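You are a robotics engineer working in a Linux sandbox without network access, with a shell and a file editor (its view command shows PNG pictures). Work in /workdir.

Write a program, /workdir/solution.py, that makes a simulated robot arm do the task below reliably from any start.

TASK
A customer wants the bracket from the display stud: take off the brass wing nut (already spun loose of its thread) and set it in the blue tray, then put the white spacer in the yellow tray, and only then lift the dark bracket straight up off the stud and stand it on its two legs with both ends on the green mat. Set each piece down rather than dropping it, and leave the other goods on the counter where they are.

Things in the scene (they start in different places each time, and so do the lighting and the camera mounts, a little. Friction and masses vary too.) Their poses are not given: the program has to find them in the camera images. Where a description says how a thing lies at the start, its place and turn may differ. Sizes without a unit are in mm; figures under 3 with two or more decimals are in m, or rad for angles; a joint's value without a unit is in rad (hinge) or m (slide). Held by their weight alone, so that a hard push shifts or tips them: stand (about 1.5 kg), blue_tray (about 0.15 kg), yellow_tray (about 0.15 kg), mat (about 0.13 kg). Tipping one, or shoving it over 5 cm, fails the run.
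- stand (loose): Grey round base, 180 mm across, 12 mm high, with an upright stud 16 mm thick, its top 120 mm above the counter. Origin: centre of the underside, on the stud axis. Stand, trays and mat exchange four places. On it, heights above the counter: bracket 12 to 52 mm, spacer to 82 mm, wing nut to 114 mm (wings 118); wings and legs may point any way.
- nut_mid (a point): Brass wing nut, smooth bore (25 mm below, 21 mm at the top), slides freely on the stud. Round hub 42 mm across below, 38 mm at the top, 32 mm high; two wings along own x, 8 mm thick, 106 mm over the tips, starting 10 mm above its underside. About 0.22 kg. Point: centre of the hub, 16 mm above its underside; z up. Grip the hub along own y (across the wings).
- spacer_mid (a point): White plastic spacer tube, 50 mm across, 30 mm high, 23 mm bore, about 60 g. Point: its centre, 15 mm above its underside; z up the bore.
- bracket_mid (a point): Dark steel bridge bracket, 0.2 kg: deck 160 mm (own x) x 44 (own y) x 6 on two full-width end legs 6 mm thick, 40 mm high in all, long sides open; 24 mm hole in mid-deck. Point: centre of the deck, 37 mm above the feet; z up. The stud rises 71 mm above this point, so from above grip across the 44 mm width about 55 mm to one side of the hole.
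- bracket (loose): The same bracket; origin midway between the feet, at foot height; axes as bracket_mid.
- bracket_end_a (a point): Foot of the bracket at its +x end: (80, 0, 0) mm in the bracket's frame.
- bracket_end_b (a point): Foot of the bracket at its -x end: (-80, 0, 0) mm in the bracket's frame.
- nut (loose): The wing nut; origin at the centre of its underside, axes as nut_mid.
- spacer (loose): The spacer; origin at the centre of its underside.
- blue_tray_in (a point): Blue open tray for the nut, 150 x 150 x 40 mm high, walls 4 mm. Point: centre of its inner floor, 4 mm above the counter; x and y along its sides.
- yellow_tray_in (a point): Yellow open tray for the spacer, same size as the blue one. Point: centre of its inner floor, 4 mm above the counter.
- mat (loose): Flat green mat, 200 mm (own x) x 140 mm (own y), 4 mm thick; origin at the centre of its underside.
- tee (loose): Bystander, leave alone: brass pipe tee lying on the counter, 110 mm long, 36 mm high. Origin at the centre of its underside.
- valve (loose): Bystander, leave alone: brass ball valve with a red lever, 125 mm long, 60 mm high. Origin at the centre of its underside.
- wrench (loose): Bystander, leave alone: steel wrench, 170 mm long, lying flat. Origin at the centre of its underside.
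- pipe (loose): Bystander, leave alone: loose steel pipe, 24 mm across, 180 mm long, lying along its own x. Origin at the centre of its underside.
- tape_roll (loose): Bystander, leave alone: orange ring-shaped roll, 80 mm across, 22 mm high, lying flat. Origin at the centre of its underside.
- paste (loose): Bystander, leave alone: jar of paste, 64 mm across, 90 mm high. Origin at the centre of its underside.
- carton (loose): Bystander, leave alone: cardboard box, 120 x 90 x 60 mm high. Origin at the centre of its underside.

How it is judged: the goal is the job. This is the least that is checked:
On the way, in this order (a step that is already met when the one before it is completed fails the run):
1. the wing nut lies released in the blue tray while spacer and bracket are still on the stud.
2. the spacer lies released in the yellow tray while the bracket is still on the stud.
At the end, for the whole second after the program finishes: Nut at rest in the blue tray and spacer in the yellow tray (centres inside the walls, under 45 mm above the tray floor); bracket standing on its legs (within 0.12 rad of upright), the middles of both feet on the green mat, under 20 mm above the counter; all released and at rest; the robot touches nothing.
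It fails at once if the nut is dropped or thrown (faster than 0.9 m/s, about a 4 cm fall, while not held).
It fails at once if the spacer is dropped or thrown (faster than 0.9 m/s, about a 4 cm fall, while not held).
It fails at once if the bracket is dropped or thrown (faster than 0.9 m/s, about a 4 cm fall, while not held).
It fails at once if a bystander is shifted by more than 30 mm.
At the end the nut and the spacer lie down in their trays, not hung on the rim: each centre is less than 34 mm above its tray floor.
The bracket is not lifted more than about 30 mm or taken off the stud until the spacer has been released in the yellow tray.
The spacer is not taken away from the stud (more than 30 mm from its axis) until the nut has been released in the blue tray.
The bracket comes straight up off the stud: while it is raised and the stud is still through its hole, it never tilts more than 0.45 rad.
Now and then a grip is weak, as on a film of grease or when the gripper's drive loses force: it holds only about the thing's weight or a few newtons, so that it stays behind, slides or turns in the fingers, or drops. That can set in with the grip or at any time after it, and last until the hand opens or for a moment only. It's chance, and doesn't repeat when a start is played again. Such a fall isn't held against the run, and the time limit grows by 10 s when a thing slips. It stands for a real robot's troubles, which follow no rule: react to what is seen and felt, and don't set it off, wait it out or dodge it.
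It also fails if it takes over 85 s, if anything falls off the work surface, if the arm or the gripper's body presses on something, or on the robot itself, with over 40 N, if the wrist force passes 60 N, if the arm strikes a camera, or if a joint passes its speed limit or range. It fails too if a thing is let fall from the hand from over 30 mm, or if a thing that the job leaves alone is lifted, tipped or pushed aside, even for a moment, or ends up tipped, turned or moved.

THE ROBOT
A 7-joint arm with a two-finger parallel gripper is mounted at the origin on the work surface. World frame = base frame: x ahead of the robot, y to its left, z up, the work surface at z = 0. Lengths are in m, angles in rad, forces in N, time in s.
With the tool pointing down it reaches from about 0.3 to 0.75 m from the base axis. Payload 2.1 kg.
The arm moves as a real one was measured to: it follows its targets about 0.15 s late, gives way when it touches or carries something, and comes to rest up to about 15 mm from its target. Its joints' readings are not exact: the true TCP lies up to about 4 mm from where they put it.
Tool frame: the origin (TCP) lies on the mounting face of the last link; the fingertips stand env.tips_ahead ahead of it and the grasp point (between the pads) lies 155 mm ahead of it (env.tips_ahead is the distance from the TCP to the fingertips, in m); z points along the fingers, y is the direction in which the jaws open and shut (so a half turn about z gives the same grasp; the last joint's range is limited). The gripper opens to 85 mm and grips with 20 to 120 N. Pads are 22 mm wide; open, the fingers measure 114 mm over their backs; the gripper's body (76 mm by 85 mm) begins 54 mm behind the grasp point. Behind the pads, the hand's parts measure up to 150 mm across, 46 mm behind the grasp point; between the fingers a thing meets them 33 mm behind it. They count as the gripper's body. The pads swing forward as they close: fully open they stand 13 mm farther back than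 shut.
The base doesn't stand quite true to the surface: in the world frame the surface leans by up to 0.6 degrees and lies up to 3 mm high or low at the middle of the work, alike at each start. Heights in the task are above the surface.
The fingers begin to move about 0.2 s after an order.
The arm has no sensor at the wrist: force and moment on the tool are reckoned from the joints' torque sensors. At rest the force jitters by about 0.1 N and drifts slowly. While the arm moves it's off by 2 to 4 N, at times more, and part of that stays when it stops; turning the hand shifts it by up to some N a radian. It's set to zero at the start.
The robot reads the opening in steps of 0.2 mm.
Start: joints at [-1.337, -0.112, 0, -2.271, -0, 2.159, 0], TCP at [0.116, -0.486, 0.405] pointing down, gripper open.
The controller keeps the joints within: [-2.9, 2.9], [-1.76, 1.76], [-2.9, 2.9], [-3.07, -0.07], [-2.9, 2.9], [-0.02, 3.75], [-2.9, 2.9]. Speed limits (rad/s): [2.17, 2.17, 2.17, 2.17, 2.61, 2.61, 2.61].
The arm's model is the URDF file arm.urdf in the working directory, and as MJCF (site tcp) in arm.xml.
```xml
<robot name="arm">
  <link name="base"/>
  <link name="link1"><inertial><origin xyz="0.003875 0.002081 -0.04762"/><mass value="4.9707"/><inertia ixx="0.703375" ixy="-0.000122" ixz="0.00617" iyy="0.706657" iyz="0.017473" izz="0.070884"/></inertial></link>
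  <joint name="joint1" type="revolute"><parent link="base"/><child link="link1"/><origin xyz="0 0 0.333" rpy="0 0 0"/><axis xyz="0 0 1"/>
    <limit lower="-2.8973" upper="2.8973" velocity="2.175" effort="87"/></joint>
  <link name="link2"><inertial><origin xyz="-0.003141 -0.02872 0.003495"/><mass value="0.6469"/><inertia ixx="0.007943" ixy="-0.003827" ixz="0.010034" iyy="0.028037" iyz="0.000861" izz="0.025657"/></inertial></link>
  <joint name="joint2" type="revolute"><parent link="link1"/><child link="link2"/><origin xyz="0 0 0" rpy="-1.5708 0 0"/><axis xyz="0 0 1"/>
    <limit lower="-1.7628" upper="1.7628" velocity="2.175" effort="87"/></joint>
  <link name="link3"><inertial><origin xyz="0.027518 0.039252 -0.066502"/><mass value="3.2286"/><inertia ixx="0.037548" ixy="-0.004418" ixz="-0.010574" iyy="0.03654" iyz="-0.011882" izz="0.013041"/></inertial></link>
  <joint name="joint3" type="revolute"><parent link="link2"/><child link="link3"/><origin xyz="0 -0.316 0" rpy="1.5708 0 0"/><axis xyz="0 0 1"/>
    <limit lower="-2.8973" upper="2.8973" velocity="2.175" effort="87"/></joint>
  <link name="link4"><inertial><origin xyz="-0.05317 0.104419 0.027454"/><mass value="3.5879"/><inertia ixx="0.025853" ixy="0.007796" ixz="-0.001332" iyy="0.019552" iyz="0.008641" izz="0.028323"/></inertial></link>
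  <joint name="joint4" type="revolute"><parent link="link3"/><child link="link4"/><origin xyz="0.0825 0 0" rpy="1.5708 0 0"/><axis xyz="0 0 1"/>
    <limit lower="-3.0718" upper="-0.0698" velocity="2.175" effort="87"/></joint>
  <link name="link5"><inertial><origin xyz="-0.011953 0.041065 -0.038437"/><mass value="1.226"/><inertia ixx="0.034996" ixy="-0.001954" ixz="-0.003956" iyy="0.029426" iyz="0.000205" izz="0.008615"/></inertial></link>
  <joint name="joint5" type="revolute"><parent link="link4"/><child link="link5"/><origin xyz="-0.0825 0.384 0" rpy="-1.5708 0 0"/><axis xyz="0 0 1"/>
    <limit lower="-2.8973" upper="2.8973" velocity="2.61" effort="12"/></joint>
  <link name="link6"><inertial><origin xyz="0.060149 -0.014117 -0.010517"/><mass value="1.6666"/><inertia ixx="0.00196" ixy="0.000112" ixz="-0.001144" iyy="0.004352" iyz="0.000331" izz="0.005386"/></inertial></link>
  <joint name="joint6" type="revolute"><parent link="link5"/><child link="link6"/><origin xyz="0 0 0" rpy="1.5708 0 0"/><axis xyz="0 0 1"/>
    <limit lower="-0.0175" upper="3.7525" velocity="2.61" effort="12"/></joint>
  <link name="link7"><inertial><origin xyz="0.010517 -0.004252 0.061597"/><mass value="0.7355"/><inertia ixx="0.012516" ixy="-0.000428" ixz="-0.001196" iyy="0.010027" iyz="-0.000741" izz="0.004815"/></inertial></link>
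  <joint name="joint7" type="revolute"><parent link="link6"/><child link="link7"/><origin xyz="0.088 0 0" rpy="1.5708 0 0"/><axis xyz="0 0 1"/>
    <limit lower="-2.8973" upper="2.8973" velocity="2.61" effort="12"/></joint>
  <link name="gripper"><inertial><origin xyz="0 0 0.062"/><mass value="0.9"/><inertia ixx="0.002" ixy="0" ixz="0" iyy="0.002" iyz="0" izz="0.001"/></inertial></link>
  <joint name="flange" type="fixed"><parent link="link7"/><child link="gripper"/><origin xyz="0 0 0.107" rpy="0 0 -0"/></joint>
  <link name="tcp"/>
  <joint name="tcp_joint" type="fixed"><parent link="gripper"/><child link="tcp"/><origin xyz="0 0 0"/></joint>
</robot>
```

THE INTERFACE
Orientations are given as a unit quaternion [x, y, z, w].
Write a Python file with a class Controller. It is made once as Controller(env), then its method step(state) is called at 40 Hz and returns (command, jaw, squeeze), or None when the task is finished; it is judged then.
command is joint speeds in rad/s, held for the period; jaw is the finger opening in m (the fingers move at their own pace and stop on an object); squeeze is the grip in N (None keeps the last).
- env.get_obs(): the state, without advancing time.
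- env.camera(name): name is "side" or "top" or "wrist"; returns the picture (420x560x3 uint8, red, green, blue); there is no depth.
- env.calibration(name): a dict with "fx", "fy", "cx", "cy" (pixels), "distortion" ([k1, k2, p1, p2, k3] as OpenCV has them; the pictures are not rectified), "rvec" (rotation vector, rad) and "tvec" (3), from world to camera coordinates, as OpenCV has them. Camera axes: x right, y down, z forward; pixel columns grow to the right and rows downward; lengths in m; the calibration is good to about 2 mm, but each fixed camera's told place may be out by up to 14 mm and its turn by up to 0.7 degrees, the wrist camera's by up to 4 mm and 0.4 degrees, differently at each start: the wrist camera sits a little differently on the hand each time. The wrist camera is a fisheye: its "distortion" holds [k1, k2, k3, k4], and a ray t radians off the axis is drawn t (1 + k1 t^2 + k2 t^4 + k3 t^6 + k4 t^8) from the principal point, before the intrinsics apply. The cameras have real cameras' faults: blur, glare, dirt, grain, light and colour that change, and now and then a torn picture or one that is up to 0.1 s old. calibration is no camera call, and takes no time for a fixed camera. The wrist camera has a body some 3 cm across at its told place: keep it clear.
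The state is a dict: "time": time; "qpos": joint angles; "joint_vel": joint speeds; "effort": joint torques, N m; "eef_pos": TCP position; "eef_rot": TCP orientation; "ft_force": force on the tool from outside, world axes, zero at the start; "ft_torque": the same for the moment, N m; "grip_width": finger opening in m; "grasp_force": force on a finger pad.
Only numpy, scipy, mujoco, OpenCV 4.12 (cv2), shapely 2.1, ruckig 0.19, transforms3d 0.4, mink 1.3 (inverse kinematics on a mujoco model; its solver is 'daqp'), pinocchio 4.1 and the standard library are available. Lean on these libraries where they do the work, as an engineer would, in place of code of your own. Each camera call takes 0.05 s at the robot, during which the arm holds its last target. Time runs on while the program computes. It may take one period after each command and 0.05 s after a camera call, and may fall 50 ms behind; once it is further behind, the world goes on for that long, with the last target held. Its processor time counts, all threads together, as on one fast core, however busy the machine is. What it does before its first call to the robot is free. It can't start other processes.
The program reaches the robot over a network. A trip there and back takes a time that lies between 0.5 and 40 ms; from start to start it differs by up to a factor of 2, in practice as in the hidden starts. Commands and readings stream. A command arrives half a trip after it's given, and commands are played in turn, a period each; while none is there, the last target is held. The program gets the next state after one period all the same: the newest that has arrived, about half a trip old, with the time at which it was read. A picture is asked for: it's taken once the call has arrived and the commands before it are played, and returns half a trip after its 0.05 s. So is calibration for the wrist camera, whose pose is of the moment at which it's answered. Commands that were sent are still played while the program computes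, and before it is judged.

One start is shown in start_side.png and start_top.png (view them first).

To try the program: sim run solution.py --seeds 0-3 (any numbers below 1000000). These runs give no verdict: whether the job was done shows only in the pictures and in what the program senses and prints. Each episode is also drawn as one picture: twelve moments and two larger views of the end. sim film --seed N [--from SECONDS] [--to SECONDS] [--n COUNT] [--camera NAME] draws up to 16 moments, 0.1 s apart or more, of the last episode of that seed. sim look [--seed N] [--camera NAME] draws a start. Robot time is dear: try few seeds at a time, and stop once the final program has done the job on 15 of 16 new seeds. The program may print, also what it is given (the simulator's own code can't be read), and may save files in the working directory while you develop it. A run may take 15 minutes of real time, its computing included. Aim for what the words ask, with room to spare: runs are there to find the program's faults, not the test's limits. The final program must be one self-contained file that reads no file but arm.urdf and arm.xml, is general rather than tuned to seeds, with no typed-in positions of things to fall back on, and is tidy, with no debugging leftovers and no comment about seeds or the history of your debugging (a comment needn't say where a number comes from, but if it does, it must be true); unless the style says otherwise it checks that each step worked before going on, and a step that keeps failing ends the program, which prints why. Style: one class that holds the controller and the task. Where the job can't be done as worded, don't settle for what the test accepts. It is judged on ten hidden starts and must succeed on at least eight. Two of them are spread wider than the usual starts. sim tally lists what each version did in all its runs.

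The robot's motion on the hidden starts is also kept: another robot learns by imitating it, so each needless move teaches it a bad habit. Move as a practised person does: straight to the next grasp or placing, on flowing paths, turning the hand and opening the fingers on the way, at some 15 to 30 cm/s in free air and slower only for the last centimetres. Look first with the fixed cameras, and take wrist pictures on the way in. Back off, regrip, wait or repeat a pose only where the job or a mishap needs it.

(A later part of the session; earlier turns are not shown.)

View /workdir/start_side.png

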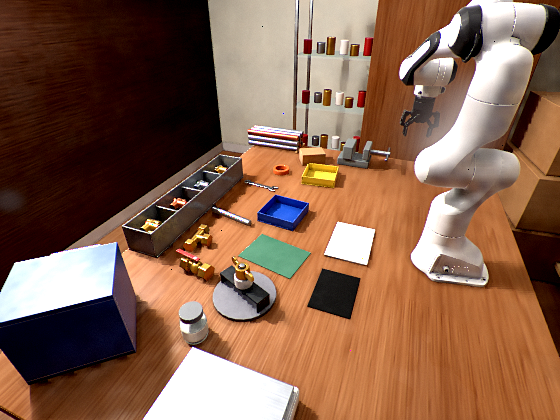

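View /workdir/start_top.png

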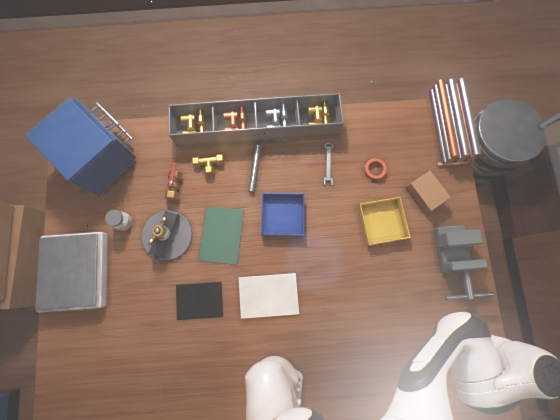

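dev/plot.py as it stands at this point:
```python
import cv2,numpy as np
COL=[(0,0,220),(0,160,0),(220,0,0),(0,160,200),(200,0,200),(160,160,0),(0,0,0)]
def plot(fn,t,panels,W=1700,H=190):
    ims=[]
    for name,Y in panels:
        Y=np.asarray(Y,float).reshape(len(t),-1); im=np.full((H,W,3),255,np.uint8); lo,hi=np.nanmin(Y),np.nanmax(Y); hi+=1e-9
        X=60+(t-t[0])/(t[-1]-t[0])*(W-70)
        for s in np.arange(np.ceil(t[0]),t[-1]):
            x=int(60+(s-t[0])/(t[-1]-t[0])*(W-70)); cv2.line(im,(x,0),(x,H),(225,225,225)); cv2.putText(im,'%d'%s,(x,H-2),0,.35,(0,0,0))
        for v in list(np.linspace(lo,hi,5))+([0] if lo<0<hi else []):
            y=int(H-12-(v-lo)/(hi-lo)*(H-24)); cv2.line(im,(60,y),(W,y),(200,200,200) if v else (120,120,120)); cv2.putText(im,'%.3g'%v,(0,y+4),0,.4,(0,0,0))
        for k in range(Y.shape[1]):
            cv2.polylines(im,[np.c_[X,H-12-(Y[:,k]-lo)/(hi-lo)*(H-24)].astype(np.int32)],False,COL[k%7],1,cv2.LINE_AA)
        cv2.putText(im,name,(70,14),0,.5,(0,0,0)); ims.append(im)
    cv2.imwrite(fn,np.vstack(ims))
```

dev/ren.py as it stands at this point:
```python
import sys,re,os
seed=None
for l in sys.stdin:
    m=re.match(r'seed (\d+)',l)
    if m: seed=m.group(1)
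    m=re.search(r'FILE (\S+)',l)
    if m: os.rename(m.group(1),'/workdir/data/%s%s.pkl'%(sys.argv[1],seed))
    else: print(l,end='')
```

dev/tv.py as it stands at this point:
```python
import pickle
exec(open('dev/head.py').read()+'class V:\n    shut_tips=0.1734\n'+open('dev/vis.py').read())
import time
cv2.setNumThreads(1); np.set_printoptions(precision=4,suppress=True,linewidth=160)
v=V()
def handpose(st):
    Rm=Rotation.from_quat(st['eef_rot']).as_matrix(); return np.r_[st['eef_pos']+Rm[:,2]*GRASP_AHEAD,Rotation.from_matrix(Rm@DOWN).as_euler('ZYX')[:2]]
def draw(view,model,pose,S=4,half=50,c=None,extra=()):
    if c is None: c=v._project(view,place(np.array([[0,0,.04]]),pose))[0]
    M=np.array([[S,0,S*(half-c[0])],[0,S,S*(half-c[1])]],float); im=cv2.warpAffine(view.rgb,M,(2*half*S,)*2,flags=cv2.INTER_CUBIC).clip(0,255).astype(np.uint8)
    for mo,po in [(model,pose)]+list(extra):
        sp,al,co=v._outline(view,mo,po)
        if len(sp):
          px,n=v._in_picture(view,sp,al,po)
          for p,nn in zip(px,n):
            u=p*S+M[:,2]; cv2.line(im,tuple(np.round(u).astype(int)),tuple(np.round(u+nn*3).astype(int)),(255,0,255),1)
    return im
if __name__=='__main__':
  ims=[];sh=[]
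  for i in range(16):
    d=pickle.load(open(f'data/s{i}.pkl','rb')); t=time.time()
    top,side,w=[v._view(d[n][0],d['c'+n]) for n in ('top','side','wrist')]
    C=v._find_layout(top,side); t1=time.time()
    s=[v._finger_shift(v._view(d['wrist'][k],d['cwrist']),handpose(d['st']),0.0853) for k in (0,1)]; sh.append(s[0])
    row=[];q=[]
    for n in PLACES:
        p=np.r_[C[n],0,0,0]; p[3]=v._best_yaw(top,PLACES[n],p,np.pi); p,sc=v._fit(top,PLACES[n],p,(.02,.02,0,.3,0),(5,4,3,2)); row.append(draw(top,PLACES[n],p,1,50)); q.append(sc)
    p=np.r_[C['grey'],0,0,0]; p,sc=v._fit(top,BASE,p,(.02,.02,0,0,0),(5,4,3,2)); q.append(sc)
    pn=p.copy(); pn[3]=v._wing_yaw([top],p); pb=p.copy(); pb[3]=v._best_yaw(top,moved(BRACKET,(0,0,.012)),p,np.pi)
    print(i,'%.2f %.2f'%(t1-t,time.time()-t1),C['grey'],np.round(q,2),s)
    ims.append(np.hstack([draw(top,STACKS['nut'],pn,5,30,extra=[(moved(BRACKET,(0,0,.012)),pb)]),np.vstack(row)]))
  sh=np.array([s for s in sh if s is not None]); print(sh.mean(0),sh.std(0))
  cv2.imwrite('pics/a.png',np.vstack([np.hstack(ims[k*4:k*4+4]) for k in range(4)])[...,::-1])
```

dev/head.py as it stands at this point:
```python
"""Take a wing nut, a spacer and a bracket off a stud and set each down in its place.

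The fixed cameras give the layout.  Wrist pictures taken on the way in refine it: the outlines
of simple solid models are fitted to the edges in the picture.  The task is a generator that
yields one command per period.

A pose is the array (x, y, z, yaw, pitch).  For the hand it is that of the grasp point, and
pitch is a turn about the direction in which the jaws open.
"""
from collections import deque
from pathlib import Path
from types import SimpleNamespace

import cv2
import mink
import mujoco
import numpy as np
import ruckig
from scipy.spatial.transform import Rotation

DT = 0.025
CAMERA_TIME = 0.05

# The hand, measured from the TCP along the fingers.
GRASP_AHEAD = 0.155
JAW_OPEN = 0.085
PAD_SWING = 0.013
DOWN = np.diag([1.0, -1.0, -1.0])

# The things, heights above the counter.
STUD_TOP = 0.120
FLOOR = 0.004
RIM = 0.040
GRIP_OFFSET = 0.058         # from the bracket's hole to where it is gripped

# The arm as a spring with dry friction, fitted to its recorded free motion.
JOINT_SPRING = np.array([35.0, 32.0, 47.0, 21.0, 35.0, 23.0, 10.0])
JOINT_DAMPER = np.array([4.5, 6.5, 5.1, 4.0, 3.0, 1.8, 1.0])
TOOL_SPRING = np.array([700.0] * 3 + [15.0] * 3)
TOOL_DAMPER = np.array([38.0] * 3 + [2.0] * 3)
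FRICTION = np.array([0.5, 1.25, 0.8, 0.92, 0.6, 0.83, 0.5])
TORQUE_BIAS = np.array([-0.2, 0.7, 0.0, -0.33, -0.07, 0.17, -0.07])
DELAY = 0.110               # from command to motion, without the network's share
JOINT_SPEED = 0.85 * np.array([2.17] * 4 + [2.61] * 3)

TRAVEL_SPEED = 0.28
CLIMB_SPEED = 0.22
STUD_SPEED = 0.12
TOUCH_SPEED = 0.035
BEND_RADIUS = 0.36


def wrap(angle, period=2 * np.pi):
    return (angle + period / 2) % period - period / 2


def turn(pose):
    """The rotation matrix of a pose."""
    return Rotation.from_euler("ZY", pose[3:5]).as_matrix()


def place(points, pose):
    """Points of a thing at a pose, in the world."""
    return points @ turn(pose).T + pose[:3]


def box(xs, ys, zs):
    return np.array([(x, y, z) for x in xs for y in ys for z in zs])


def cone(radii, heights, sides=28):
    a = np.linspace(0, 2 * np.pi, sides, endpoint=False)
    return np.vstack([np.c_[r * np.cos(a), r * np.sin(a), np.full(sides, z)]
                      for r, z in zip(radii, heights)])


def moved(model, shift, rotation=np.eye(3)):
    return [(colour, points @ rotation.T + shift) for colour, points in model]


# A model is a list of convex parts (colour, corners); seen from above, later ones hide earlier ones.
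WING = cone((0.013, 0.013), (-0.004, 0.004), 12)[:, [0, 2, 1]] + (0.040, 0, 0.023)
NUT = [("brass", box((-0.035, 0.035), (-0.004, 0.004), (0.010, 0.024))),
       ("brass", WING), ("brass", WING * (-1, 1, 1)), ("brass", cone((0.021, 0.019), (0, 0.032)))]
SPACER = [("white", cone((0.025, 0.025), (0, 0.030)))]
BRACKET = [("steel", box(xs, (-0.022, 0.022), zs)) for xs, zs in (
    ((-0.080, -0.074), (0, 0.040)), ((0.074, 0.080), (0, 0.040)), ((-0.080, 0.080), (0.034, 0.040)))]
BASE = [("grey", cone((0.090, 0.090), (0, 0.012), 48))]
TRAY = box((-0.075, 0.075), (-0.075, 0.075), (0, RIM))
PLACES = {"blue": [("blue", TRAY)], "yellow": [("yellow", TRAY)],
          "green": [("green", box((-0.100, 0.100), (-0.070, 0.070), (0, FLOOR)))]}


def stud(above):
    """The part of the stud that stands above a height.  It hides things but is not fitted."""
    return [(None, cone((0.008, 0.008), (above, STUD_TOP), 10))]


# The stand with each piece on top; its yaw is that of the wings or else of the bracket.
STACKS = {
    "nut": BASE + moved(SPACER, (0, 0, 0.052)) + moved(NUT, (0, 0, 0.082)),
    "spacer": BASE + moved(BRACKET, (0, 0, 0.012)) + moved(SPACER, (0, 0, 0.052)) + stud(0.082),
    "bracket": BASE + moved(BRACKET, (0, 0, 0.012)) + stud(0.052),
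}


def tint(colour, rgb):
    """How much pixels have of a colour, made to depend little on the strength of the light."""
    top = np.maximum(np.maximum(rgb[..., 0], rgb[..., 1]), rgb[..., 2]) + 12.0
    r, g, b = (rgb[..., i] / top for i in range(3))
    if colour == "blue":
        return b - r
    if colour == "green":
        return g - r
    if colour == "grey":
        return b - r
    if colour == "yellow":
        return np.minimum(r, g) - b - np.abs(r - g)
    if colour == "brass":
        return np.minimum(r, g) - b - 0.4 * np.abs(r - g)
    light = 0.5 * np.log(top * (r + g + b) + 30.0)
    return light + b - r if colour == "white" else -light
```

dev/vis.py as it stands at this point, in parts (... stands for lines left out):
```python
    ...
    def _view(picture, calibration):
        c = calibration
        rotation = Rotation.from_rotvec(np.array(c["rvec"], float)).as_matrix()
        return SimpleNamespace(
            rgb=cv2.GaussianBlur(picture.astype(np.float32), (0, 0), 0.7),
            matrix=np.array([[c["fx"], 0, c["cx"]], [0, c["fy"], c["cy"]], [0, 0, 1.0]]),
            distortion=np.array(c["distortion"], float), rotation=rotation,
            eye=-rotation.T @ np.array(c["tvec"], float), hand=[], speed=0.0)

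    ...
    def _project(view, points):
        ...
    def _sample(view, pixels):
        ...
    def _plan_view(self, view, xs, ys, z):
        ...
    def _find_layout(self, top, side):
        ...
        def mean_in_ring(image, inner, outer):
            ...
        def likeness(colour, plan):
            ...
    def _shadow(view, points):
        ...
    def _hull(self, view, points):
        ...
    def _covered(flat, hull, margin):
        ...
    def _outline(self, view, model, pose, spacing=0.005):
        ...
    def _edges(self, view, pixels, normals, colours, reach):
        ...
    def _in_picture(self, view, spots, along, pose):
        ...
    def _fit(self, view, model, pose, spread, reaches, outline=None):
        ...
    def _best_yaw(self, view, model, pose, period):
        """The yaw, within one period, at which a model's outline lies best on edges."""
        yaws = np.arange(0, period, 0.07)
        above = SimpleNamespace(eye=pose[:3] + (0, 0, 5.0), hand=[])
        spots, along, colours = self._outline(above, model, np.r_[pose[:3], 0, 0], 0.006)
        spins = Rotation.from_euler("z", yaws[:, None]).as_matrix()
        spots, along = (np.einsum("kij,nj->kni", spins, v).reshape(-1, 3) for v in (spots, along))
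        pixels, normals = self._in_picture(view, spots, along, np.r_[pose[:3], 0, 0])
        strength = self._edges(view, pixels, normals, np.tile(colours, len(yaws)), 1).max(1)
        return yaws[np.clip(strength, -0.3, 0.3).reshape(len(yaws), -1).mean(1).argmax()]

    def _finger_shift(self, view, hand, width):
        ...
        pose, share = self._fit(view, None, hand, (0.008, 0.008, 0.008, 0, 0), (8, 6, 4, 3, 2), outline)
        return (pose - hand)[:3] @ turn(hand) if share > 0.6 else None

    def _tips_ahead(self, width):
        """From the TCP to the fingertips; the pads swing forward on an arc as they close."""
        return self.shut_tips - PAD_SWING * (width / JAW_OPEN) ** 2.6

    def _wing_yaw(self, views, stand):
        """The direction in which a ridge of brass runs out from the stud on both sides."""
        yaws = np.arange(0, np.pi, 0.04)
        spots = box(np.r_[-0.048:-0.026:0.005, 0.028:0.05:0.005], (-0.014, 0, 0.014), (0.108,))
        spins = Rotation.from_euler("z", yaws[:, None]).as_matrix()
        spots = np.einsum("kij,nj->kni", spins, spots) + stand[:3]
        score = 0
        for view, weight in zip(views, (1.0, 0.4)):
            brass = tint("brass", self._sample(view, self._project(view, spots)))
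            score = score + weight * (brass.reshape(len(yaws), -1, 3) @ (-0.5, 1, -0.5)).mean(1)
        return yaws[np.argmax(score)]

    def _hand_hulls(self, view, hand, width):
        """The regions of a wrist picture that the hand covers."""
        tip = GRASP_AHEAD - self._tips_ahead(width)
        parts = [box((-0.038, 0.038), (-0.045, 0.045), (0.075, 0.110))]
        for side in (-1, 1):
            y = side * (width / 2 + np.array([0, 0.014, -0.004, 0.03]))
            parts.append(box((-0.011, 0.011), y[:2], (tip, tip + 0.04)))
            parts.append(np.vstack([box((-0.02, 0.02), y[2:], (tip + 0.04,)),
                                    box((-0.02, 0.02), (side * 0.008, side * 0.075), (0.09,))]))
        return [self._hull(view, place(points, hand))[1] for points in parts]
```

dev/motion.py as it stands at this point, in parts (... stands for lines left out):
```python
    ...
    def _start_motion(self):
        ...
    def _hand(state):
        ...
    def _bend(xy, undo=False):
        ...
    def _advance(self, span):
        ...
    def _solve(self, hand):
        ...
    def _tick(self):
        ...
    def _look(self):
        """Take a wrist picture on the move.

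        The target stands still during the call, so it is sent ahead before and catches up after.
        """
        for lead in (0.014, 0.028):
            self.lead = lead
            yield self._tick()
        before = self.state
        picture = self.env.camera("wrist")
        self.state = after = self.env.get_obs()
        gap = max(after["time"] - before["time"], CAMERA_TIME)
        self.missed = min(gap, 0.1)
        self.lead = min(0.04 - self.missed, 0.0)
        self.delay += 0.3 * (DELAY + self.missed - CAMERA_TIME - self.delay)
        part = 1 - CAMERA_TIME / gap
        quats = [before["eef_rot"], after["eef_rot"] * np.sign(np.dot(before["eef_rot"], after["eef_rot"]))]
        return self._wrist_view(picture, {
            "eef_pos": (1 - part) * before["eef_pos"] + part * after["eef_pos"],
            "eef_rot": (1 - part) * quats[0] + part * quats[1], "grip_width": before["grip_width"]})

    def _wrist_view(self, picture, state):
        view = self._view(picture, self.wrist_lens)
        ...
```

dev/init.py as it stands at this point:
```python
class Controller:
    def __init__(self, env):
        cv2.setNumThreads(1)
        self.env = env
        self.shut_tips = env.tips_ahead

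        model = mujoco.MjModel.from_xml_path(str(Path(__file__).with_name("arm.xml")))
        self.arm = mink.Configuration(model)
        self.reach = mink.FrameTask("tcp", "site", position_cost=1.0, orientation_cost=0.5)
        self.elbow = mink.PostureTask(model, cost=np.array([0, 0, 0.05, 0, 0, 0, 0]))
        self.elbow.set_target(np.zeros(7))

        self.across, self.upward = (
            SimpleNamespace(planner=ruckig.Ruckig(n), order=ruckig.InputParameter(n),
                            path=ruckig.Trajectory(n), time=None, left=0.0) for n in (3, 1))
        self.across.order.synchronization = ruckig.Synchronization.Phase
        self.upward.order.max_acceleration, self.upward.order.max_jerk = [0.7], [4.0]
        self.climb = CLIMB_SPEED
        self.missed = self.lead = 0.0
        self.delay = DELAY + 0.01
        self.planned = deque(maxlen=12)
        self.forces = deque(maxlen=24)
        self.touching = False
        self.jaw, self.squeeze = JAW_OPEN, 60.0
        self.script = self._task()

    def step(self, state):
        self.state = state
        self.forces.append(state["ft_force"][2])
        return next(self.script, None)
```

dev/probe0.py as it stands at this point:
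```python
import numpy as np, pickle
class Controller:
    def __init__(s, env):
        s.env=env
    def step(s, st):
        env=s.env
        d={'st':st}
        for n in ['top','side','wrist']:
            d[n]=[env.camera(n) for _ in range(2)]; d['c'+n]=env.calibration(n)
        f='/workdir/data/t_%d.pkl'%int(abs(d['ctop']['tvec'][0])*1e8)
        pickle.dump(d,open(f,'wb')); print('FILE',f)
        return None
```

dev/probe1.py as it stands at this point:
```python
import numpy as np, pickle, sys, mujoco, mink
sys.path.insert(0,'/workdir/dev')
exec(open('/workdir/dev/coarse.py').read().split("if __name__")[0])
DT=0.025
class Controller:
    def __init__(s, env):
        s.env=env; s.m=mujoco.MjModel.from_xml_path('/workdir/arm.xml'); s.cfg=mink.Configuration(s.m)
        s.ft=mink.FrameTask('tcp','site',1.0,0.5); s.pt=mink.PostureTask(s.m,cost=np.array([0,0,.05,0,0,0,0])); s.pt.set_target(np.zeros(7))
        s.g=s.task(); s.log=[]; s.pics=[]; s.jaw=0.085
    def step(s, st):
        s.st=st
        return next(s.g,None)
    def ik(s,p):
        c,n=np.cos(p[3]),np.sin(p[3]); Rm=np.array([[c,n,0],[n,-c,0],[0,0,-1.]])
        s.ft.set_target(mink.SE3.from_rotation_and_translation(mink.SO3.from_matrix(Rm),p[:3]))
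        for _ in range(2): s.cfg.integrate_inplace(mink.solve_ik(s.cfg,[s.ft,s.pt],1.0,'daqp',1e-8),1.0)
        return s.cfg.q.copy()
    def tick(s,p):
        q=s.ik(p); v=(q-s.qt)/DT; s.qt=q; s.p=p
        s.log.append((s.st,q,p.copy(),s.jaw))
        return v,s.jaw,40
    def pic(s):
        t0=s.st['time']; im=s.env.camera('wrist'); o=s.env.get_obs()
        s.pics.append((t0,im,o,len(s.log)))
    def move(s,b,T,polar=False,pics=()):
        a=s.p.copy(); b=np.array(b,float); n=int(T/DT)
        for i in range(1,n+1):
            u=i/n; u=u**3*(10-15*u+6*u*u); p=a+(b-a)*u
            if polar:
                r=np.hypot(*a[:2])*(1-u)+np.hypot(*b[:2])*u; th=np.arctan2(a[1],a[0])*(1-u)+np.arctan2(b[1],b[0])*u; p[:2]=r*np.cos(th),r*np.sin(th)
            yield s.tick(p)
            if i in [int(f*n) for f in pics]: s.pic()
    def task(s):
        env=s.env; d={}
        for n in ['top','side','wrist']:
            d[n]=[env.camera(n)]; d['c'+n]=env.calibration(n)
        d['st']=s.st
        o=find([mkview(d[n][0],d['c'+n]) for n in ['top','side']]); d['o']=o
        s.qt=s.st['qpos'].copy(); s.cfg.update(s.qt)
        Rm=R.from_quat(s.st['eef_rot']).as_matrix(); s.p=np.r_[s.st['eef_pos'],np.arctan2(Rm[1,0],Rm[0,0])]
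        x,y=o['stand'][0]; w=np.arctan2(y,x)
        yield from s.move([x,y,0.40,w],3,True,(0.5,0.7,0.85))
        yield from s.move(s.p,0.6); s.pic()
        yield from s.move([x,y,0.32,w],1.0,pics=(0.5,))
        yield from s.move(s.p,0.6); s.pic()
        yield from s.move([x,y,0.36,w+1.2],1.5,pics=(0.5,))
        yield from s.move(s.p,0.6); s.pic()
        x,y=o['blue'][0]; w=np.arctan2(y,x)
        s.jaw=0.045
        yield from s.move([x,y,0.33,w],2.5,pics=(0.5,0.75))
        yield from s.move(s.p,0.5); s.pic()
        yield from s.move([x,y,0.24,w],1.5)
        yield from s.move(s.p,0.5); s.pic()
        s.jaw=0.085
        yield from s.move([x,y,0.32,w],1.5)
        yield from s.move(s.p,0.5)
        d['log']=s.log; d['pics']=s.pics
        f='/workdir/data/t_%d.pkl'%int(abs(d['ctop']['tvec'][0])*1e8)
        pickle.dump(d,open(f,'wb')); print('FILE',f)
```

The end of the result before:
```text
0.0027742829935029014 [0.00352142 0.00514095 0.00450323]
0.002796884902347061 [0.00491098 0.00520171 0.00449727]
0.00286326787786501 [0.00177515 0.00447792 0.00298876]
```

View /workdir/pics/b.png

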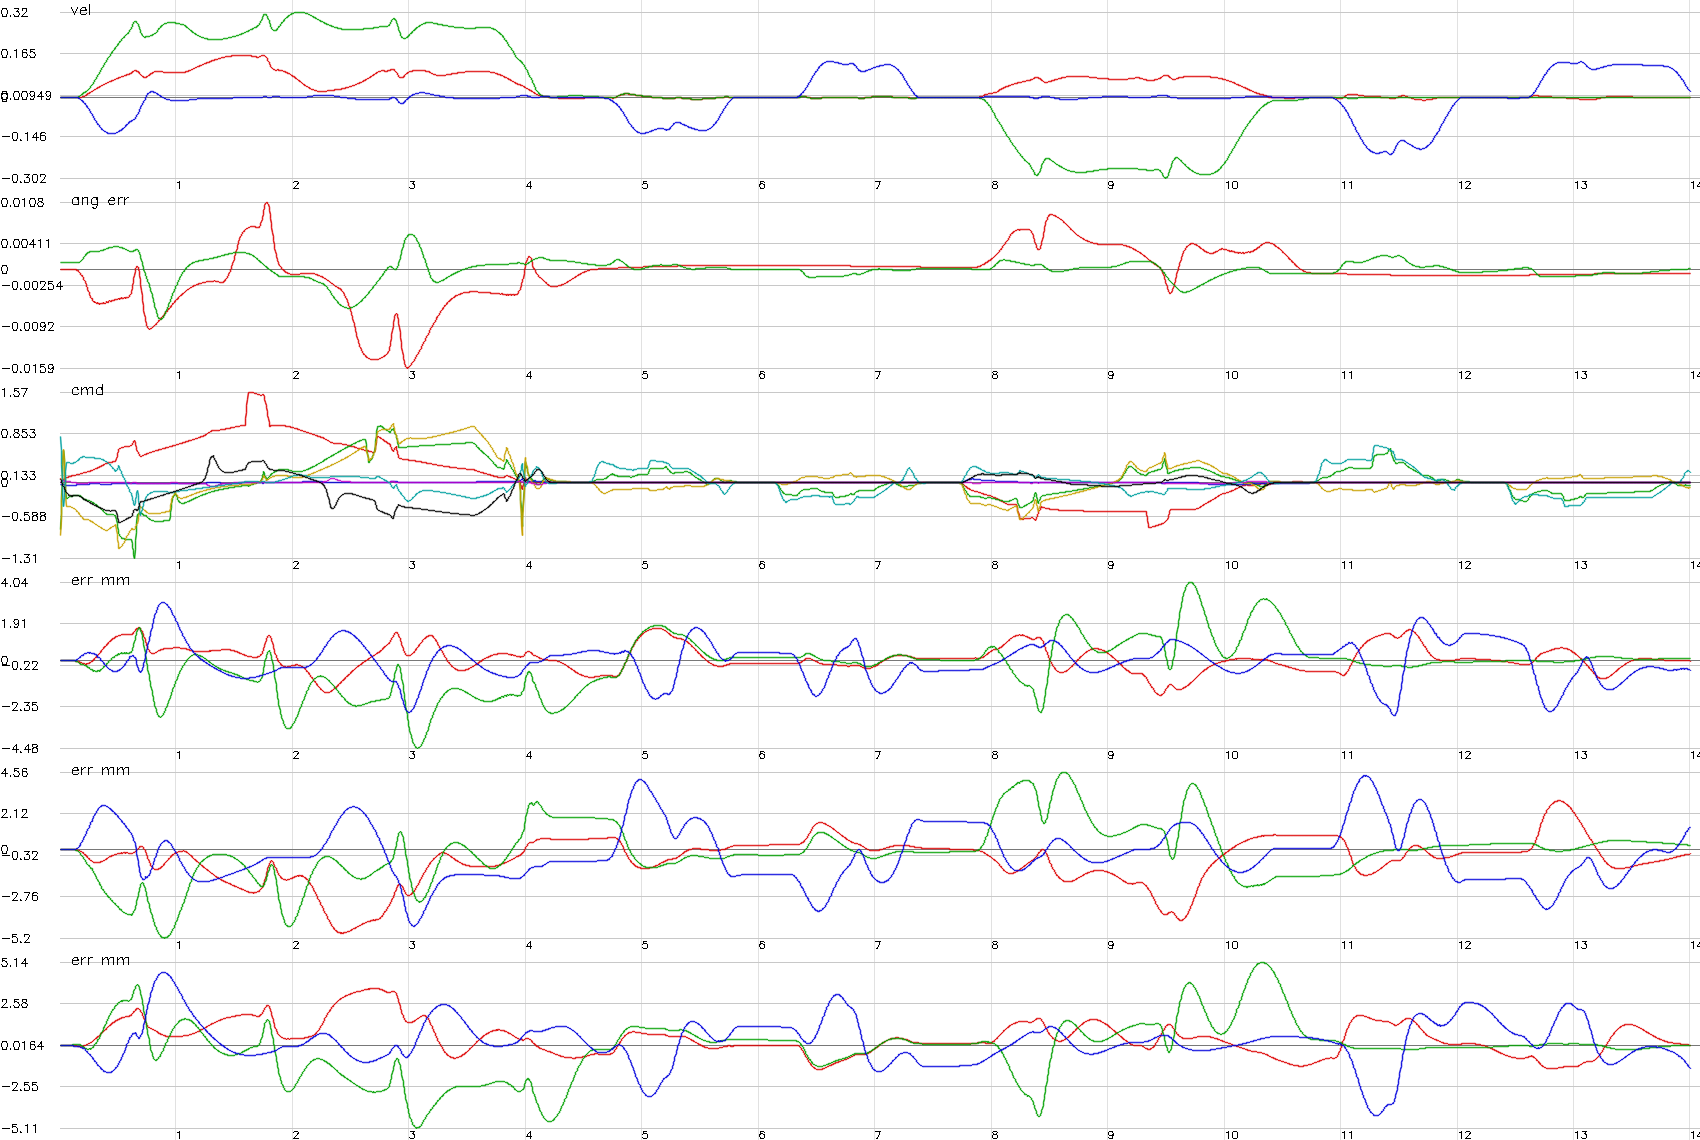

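```bash
cd /workdir; python - <<'E'
s=open('dev/head.py').read()
s=s.replace('''def tint(''','''# seat: height on the stand; grip: the grasp point in the piece's frame; period: of its yaw.
PIECES = [
    SimpleNamespace(name="nut", model=NUT, home="blue", seat=0.082, grip=(0, 0, 0.025),
                    width=0.040, opening=JAW_OPEN, squeeze=60.0, period=np.pi),
    SimpleNamespace(name="spacer", model=SPACER, home="yellow", seat=0.052, grip=(0, 0, 0.029),
                    width=0.050, opening=0.076, squeeze=50.0, period=None),
    SimpleNamespace(name="bracket", model=BRACKET, home="green", seat=0.012, grip=(0.058, 0, 0.038),
                    width=0.044, opening=0.072, squeeze=80.0, period=np.pi),
]


def tint(''')
s=s.replace("GRIP_OFFSET = 0.058         # from the bracket's hole to where it is gripped\n","")
s=s.replace("STUD_SPEED = 0.12","STUD_SPEED = 0.15").replace("BEND_RADIUS = 0.36\n",'''BEND_RADIUS = 0.36

# Heights of the grasp point.
CRUISE = 0.200
OFF_STUD = 0.166            # a held piece is off the stud, even one that has slid in the fingers
OVER_STUD = 0.150           # the fingertips are above the stud
OVER_RIM = 0.075            # the fingertips are out of a tray
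TRIES = 4
''')
s=s.replace("PAD_SWING = 0.013\n","PAD_SWING = 0.013\nPADS_LOOK_NEARER = 0.003    # mean of the fitted pad depth over recorded starts\n")
open('dev/head.py','w').write(s)
s=open('dev/vis.py').read()
s=s.replace(", hand=[], speed=0.0)",", hand=[])")
open('dev/vis.py','w').write(s)
s=open('dev/motion.py').read()
s=s.replace('''        return self._wrist_view(picture, {''','''        view = self._wrist_view(picture, {''').replace('''before["grip_width"]})
''','''before["grip_width"]})
        view.speed = np.linalg.norm((self._hand(after) - self._hand(before))[:2]) / gap
        return view
''')
open('dev/motion.py','w').write(s)
E
cat > dev/task.py <<'E'
    # ------------------------------------------------------------------ the task

    def _task(self):
        if not any(self._survey() for _ in range(TRIES)):
            print("Stopped: the stand, the trays and the mat are not all to be seen.")
            return
        self._start_motion()
        for piece in PIECES:
            self.loose = None
            for _ in range(TRIES):
                trouble = ((yield from self._pick(piece)) or (yield from self._lift(piece))
                           or (yield from self._set_down(piece)))
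                if not trouble:
                    break
                print(f"{self.state['time']:.1f} s: the {piece.name} {trouble}.")
                return
        while self.upward.left > 0:
            yield self._tick()
        print("Done.")

    def _pick(self, piece):
        """Go to a piece and grip it.  Like the other steps, returns what went wrong, or None."""
        self.jaw, self.squeeze, self.climb = piece.opening, piece.squeeze, CLIMB_SPEED
        self.stand.doubt = max(self.stand.doubt, 0.003)
        self.turned = False
        yaw = self._choose_yaw(self._on_stud(piece), piece.grip, piece.period)

        def aim():
            pose = self._on_stud(piece)
            pose[3] = yaw + wrap(pose[3] - yaw, np.pi) if piece.period else yaw
            return np.r_[place(np.array(piece.grip), pose), pose[3], 0]

        def see(view):
            return self._see_stand(view, piece)

        if not (yield from self._approach(aim, see, OVER_STUD, STUD_SPEED)):
            return "could not be seen"
        free = np.median(self.forces)
        last_look = self.state["time"] + self.across.left + 0.1
        while last_look or self.upward.left > 0.1 or self.across.left > 0.2:
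            if last_look and self.state["time"] > last_look and self.upward.left < 0.55:
                last_look = None
                see((yield from self._look()))
                self._steer(aim())
            if self.forces[-1] - free > 10.0:
                return "was in the way of the fingers"
            yield self._tick()
        return (yield from self._close(piece))

    def _close(self, piece):
        self.jaw = piece.width - 0.014
        widths = deque(maxlen=4)
        for _ in range(60):
            yield self._tick()
            widths.append(self.state["grip_width"])
            self.touching = widths[-1] < piece.width + 0.008
            if self.touching and len(widths) == 4 and np.ptp(widths) < 0.0005:
                break
        self.touching = False
        if abs(widths[-1] - piece.width) > 0.006:
            return "was not between the fingers"
        self.held = widths[-1]
        return None

    def _dropped(self):
        return self.held is not None and self.state["grip_width"] < self.held - 0.007

    def _lift(self, piece):
        """Draw the piece straight up until it is clear of the stud."""
        start = self.ref[2]
        self.goal[2], self.climb = CRUISE, STUD_SPEED
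        looks = [start + 0.025, start + 0.075] if piece.name == "bracket" else []
        while self.ref[2] < OFF_STUD:
            if looks and self.ref[2] > looks[0]:
                looks.pop(0)
                print(self._see_held((yield from self._look()), piece))
            if self._dropped():
                return "stayed behind"
            yield self._tick()
        return None

    def _set_down(self, piece):
        """Carry the piece to its place, lower it until it is felt to stand, let go and rise."""
        home = self.homes[piece.home]
        # Wings go along a tray's diagonal, the bracket along the mat.
        skew, period = {"nut": (np.pi / 4, np.pi / 2), "spacer": (0, None), "bracket": (0, np.pi)}[piece.name]
        yaw = self._choose_yaw(home.pose + (0, 0, 0, skew, 0), piece.grip, period)

        def aim():
            pose = home.pose + (0, 0, FLOOR, skew, 0)
            pose[3] = yaw + wrap(pose[3] - yaw, period) if period else yaw
            return np.r_[place(np.array(piece.grip), pose), pose[3], 0]

        def see(view):
            view.hand += [self._hull(view, place(points - piece.grip, view.held_at))[1]
                          for _, points in piece.model]
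            return self._see_home(view, piece.home)

        near_stud = piece.name == "bracket" and np.linalg.norm((home.pose - self.stand.pose)[:2]) < 0.25
        gate = piece.grip[2] + (0.100 if near_stud else RIM + 0.025)
        seen = yield from self._approach(aim, see, gate, CLIMB_SPEED, soft=True)
        if self._dropped():
            return "fell from the hand"
        if not seen:
            return "has no place to be seen"
        floor = aim()[2]
        while True:
            self._sink(floor)
            yield self._tick()
            height = self._hand(self.state)[2]
            push = np.mean(list(self.forces)[-2:]) - np.median(list(self.forces)[:-8])
            if self._dropped():
                return "fell from the hand"
            if push > (3.5 if height < floor + 0.008 else 8.0) or self.upward.left == 0:
                break
        print("touch", height - floor, push)
        self.touching, self.held = True, None
        self.goal[2], self.climb, self.jaw = height, STUD_SPEED, piece.width + 0.024
        for _ in range(40):
            yield self._tick()
            if self.state["grip_width"] > piece.width + 0.005:
                break
        else:
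            return "is stuck in the hand"
        self.touching = False
        self.goal[2], self.climb = CRUISE if piece is not PIECES[-1] else height + 0.07, CLIMB_SPEED
        while self.ref[2] < OVER_RIM:
            yield self._tick()
        view = yield from self._look()
        pose = aim()
        pose[:3] = place(-np.array(piece.grip), pose)
        print("placed", self._fit(view, piece.model, pose, (0.005, 0.005, 0.003, 0.1, 0), (6, 4, 3)), pose)
        return None

    def _approach(self, aim, see, gate, speed, soft=False):
        """Cross to above aim() and round the corner downwards, to pass the height gate in line.

        see(view) refines the aim from wrist pictures.  Returns whether the aim was seen.
        """
        looks, spare, seen, falling = [1.0, 0.2], TRIES, False, False
        self.goal[[0, 1, 3]] = aim()[[0, 1, 3]]
        yield self._tick()
        if self.ref[2] > CRUISE + 0.01:
            self.goal[2], self.climb = CRUISE, max((self.ref[2] - CRUISE) / (self.across.left + 0.1), 0.02)
        while not self._dropped():
            if looks and self.across.left < looks[0]:
                looks.pop(0)
                seen = see((yield from self._look())) or seen
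                self.goal[[0, 1, 3]] = aim()[[0, 1, 3]]
                if not (seen or looks):
                    if not spare:
                        return False
                    looks, spare = [0.01], spare - 1
            yield self._tick()
            rising = self.upward.order.current_velocity[0] > 0.02
            fall = max(self.ref[2] - gate, 0) / speed + (0.15 if falling else 0.25)
            if seen and self.across.left < fall and not (rising and self.ref[2] < gate + 0.01):
                falling = True
                if soft:
                    self._sink(aim()[2])
                else:
                    self.goal[2], self.climb = aim()[2], speed
                if self.ref[2] < gate + 0.003 and not looks:
                    return True
            elif falling:
                self.goal[2] = gate
        return False

    def _sink(self, floor):
        """Head down to a little below a height, slowly for the last centimetre."""
        speed = max(-self.upward.order.current_velocity[0], TOUCH_SPEED)
        braking = 0.5 * (speed + TOUCH_SPEED) * ((speed - TOUCH_SPEED) / 0.7 + 0.2)
        slow = self.climb == TOUCH_SPEED or self.ref[2] - floor < 0.010 + braking
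        self.goal[2], self.climb = floor - 0.016, TOUCH_SPEED if slow else CLIMB_SPEED

    def _steer(self, hand):
        """Take a new goal, but not for a change too small to matter."""
        if np.linalg.norm((hand - self.goal)[:2]) > 0.0008 or abs(hand[3] - self.goal[3]) > 0.03:
            self.goal[[0, 1, 3]] = hand[[0, 1, 3]]
        if abs(hand[2] - self.goal[2]) > 0.0015:
            self.goal[2] = hand[2]

    def _choose_yaw(self, pose, grip, period):
        """Of the yaws that will do, the one that turns the hand least and suits the arm."""
        def cost(yaw):
            x, y, _ = place(np.array(grip), np.r_[pose[:3], yaw, 0])
            wrist = np.arctan2(y, x) - yaw
            return ((yaw - self.ref[3]) ** 2 + (wrist - self.joints[6]) ** 2 + 0.3 * wrist ** 2
                    + 100 * max(abs(wrist) - 2.4, 0) + 200 * max(np.hypot(x, y) - 0.72, 0))

        period = period or 0.05
        return min(pose[3] + period * np.arange(-int(8 / period), int(8 / period) + 1), key=cost)

    # ------------------------------------------------------------------ where things are

    def _survey(self):
        """Find the layout in the fixed cameras and the wrist camera's seat from the fingers."""
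        env = self.env
        top, side, wrist = (self._view(env.camera(name), env.calibration(name))
                            for name in ("top", "side", "wrist"))
        centres = self._find_layout(top, side)
        if centres is None:
            return False
        self.homes = {}
        for colour, model in PLACES.items():
            pose = np.r_[centres[colour], 0, 0, 0]
            pose[3] = self._best_yaw(top, model, pose, np.pi)
            pose, _ = self._fit(top, model, pose, (0.02, 0.02, 0, 0.3, 0), (5, 4, 3))
            self.homes[colour] = SimpleNamespace(pose=pose, doubt=0.025, heights=[0.0])
        pose, _ = self._fit(top, BASE, np.r_[centres["grey"], 0, 0, 0], (0.02, 0.02, 0, 0, 0), (5, 4, 3))
        self.stand = SimpleNamespace(pose=pose, doubt=0.025, heights=[0.0])
        self.wings = self._wing_yaw(top, pose)
        self.legs = self._best_yaw(top, moved(BRACKET, (0, 0, 0.012)), pose, np.pi)

        self.wrist_lens = env.calibration("wrist")
        self.state = env.get_obs()
        rotation = Rotation.from_quat(self.state["eef_rot"]).as_matrix()
        self.mount_turn = wrist.rotation @ rotation
        self.mount_place = (wrist.eye - self.state["eef_pos"]) @ rotation
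        self.mount_known = False
        self._check_mount(wrist, self._hand(self.state))
        return True

    def _check_mount(self, view, hand):
        """Correct the wrist camera's place on the hand by where it sees the open fingers."""
        shift = self._finger_shift(view, hand, self.state["grip_width"])
        if shift is not None:
            shift[2] -= PADS_LOOK_NEARER
        if shift is not None and np.abs(shift).max() < 0.007:
            self.mount_place = self.mount_place - DOWN @ shift
            view.eye = view.eye - turn(hand) @ shift
            self.mount_known = True

    def _on_stud(self, piece):
        return np.r_[self.stand.pose[:3] + (0, 0, piece.seat), self.wings if piece.name == "nut" else self.legs, 0]

    @staticmethod
    def _update(thing, pose, view):
        """Blend a sighting into what is known.  Far and fast pictures count less: they may be old."""
        distance = np.linalg.norm((pose[:3] - view.eye)[:2])
        doubt = 0.0007 + 0.03 * view.speed + 0.01 * max(distance - 0.1, 0)
        gain = thing.doubt ** 2 / (thing.doubt ** 2 + doubt ** 2)
        thing.pose += gain * (pose - thing.pose)
        thing.doubt = max(thing.doubt * np.sqrt(1 - gain), 0.0015)
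        thing.heights.append(pose[2])
        thing.pose[2] = np.clip(np.median(thing.heights), -0.009, 0.009)

    def _see_stand(self, view, piece):
        if not self.mount_known and self.state["grip_width"] > JAW_OPEN - 0.001:
            self._check_mount(view, view.held_at)
        stand = self.stand
        first = stand.doubt > 0.02
        pose, _ = self._fit(view, BASE, stand.pose, (0.03, 0.03, 0.004, 0, 0), (20, 12, 6) if first else (14, 7))
        if piece.name == "nut":
            pose[3] = self._wing_yaw(view, pose)
        elif self.turned:
            pose[3] = self.legs
        else:
            pose[3] = self._best_yaw(view, moved(BRACKET, (0, 0, 0.012)), pose, np.pi)
        pose, share = self._fit(view, STACKS[piece.name], pose, (0.01, 0.01, 0.01, 0.2, 0), (4, 3, 2))
        if share < 0.45:
            return False
        self.turned = share > 0.7
        if piece.name == "nut":
            self.wings = pose[3]
        else:
            self.legs = pose[3]
        before = stand.pose.copy()
        self._update(stand, np.r_[pose[:3], 0, 0], view)
        if piece.name == "nut":  # the top camera is off by about as much for the other things
            for home in self.homes.values():
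                if home.doubt > 0.02:
                    home.pose[:2] += (stand.pose - before)[:2]
        return True

    def _see_home(self, view, colour):
        home = self.homes[colour]
        pose, share = self._fit(view, PLACES[colour], home.pose, (0.02, 0.02, 0.008, 0.2, 0), (14, 9, 5, 3, 2))
        if share > 0.45:
            self._update(home, pose, view)
        return share > 0.45

    def _see_held(self, view, piece):
        """How far the bracket's free end hangs down in the fingers, as an angle; None if unclear."""
        top = 0.040 - piece.grip[2]
        end = -0.080 - piece.grip[0]
        corners = np.array([(-0.025, 0.022, top), (end, 0.022, top), (end, -0.022, top), (-0.025, -0.022, top)])
        spots = np.vstack([np.linspace(a, b, 22)[1:-1] for a, b in zip(corners, corners[1:])])
        outline = spots, np.repeat(np.diff(corners, axis=0), 20, axis=0), np.full(60, "steel")
        poses = [view.held_at - (0, 0, 0, 0, droop) for droop in np.arange(-0.04, 1.55, 0.04)]
        pixels, normals = (np.vstack(column) for column in
                           zip(*(self._in_picture(view, *outline[:2], pose) for pose in poses)))
        strength = self._edges(view, pixels, normals, np.tile(outline[2], len(poses)), 2).max(1)
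        pose = poses[np.clip(strength, 0, 0.25).reshape(len(poses), -1).mean(1).argmax()]
        pose, share = self._fit(view, None, pose, (0.004, 0.004, 0.003, 0.04, 0.2), (6, 4, 2), outline)
        return view.held_at - pose, share

E
python - <<'E'
s=open('dev/vis.py').read()
a=s.index('    def _wing_yaw'); b=s.index('    def _hand_hulls')
s=s[:a]+'''    def _wing_yaw(self, view, stand):
        """The direction in which a ridge of brass runs out from the stud on both sides."""
        yaws = np.arange(0, np.pi, 0.04)
        spots = box(np.r_[-0.048:-0.026:0.005, 0.028:0.05:0.005], (-0.014, 0, 0.014), (0.108,))
        spins = Rotation.from_euler("z", yaws[:, None]).as_matrix()
        spots = np.einsum("kij,nj->kni", spins, spots) + stand[:3]
        brass = tint("brass", self._sample(view, self._project(view, spots)))
        return yaws[(brass.reshape(len(yaws), -1, 3) @ (-0.5, 1, -0.5)).mean(1).argmax()]

'''+s[b:]
open('dev/vis.py','w').write(s)
s=open('dev/init.py').read()
s=s.replace("        self.touching = False\n","        self.touching = False\n        self.held = None\n").replace("self.forces = deque(maxlen=24)","self.forces = deque(maxlen=20)")
open('dev/init.py','w').write(s)
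E
cat > dev/wrap.py <<'E'

import pickle, time as _time, traceback
_Base = Controller
class Controller(_Base):
    def __init__(s, env):
        super().__init__(env); s.L=[]; s.V=[]; s.F=[]; s.saved=False; s.tag=None
    def _view(s, picture, cal):
        v=_Base._view(picture, cal); v.raw=picture; v.t=s.state['time']; v.fits=[]; s.V.append(v)
        if s.tag is None: s.tag=int(abs(cal['tvec'][0])*1e8)
        return v
    def _fit(s, view, model, pose, spread, reaches, outline=None):
        r=super()._fit(view, model, pose, spread, reaches, outline); view.fits.append((model,outline,r[0].copy(),r[1])); return r
    def step(s, st):
        t=_time.process_time()
        try: o=super().step(st)
        except Exception: print(traceback.format_exc()); o=None
        if hasattr(s,'ref'): s.L.append((st,s.ref.copy(),s.jaw,_time.process_time()-t,s.delay,None if o is None else o[0]))
        if o is None or (CHECK and len(s.L)%40==0):
            V=[{k:x for k,x in vars(v).items() if k!='rgb'} for v in s.V]
            f='/workdir/data/t_%d.pkl'%s.tag; pickle.dump((s.L,V),open(f,'wb'))
            if not s.saved: print('FILE',f); s.saved=True
        return o
CHECK=False
E
cat > dev/build.sh <<'E'
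cd /workdir; cat dev/head.py dev/init.py dev/task.py dev/motion.py dev/vis.py > solution.py; cat solution.py dev/wrap.py > logged.py
E
cat > dev/show.py <<'E'
import sys,pickle; sys.path.insert(0,'/workdir/dev'); sys.path.insert(0,'/workdir'); from plot import plot
from solution import *
np.set_printoptions(precision=3,suppress=True,linewidth=160)
c=Controller(SimpleNamespace(tips_ahead=.1734))
def load(n):
    L,V=pickle.load(open(f'/workdir/data/{n}.pkl','rb')); V=[SimpleNamespace(**v) for v in V]
    for v in V: v.rgb=cv2.GaussianBlur(v.raw.astype(np.float32),(0,0),.7)
    return L,V
if __name__=='__main__':
  L,V=load(sys.argv[1]); t0,t1=map(float,sys.argv[2:4]) if len(sys.argv)>3 else (0,999)
  L=[l for l in L if t0<=l[0]['time']<=t1]
  g=lambda k:np.array([l[0][k] for l in L]); t=g('time'); H=np.array([c._hand(l[0]) for l in L]); R=np.array([l[1] for l in L]); H[:,3]=R[:,3]+wrap(H[:,3]-R[:,3])
  Rd=np.array([np.interp(t-L[-1][4],t,y) for y in R.T]).T; t=t+np.arange(len(t))*1e-7
  plot('/workdir/pics/b.png',t,[('z',H[:,2]),('vel',np.gradient(H[:,:3],t,axis=0)),('err mm',(H-Rd)[:,:3]*1e3),('F',g('ft_force')),('w',np.c_[g('grip_width'),[l[2] for l in L]]),('grasp',g('grasp_force')),('cpu',[min(l[3],.1) for l in L])],H=160)
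  ims=[]
  for v in V[3:]:
    if not t0<=v.t<=t1: continue
    im=v.raw.copy()
    for m,o,p,sh in v.fits[-2:]:
        if m is not None and len(m)==1 and m[0][0]=='grey': continue
        sp,al,co=o or c._outline(v,m,p)
        if len(sp):
          for u in c._in_picture(v,sp,al,p)[0]:
            if 0<=u[0]<559 and 0<=u[1]<419: im[int(u[1]+.5),int(u[0]+.5)]=(255,0,255)
        print('%.2f'%v.t,p*[1e3,1e3,1e3,1,1],'%.2f'%sh,'v %.2f'%getattr(v,'speed',0))
    im=im[30:330,90:470].copy(); cv2.putText(im,'%.1f %s'%(v.t,['%.2f'%f[3] for f in v.fits[-3:]]),(3,14),0,.5,(255,255,255),1); ims.append(im)
  ims=ims[:25]
  while len(ims)%5: ims.append(ims[0]*0)
  cv2.imwrite('/workdir/pics/a.png',np.vstack([np.hstack(ims[k:k+5]) for k in range(0,len(ims),5)])[...,::-1])
E
sh dev/build.sh; time sim run logged.py --seeds 1 | python dev/ren.py r; python dev/show.py r1
```

```text
seed 1: ran (28.54 s, 0.07 s of it while the program computed)
  peaks (forces smoothed over 0.04 s; joint_speed as a share of its limit): {'wrist_N': 28.69, 'joint_speed': 0.42}
  printed:
    touch -0.001120196891940057 27.207506147953126
    placed (array([ 0.49583883, -0.45833107,  0.00311619, -2.43772712,  0.        ]), np.float64(0.6794726575007204)) [ 0.49585885 -0.45783424  0.00434593 -2.42825872  0.        ]
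    touch -0.0050754112310383084 12.71489127426962
    placed (array([ 0.61773027,  0.11294002,  0.00345791, -1.47561372,  0.        ]), np.float64(0.6976744186046512)) [ 0.61855469  0.11155576  0.00568853 -1.4757378   0.        ]
    (array([-1.69771792e-03, -1.92079431e-03,  7.65333733e-05, -6.82708982e-03,
           -1.03411507e-03]), np.float64(0.8896148438254993))
    (array([-0.00162372, -0.00237052, -0.00013222, -0.00498224,  0.00582362]), np.float64(0.9896006509661674))
    touch 0.0001902760287301533 38.61784127050655
    placed (array([ 0.36548727,  0.42550899,  0.00113325, -0.06848367,  0.        ]), np.float64(0.5205146234344553)) [ 3.65310797e-01  4.22937102e-01 -2.03745573e-04 -7.27463064e-02
      0.00000000e+00]
    Done.
seed 1 drawn, picture: /workdir/pics/film_20_1.png
1 run
1.88 [ 546.613 -173.515   -4.027    1.03     0.   ] 0.88 v 0.28
2.69 [ 542.305 -173.829   -1.065    1.032    0.   ] 0.92 v 0.07
4.08 [ 542.399 -173.338   -3.116    1.04     0.   ] 0.91 v 0.01
6.29 [ 495.539 -459.642    0.346    3.084    0.   ] 1.00 v 0.29
7.10 [ 495.848 -457.712    1.347    3.068    0.   ] 1.00 v 0.08
9.14 [ 495.839 -458.331    3.116   -2.438    0.   ] 0.68 v 0.00
9.82 [ 541.339 -170.316   -4.796    0.902    0.   ] 0.87 v 0.29
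10.64 [ 542.803 -173.72    -3.1      0.899    0.   ] 0.97 v 0.06
11.22 [ 543.056 -173.167   -2.133    0.897    0.   ] 0.94 v 0.00
13.61 [617.777 110.417   2.36    0.031   0.   ] 0.94 v 0.28
14.42 [618.661 111.713   1.689   0.023   0.   ] 1.00 v 0.07
16.90 [617.73  112.94    3.458  -1.476   0.   ] 0.70 v 0.00
17.82 [ 539.232 -179.957   -5.193    0.856    0.   ] 1.00 v 0.28
18.60 [ 542.34  -174.334   -3.263    0.893    0.   ] 0.99 v 0.07
19.51 [ 542.74  -173.244   -3.2      0.896    0.   ] 0.99 v 0.00
20.84 [ 508.854 -217.841   62.693   -2.243    0.002] 0.89 v 0.00
21.18 [ 507.925 -217.021  116.061   -2.245   -0.005] 0.99 v 0.00
23.37 [361.206 424.919  -4.941   3.089   0.   ] 0.99 v 0.29
24.18 [365.731 422.831  -4.204   3.067   0.   ] 1.00 v 0.07
26.96 [365.487 425.509   1.133  -0.068   0.   ] 0.52 v 0.00

real	2m48.701s
user	0m0.131s
sys	0m0.021s
```

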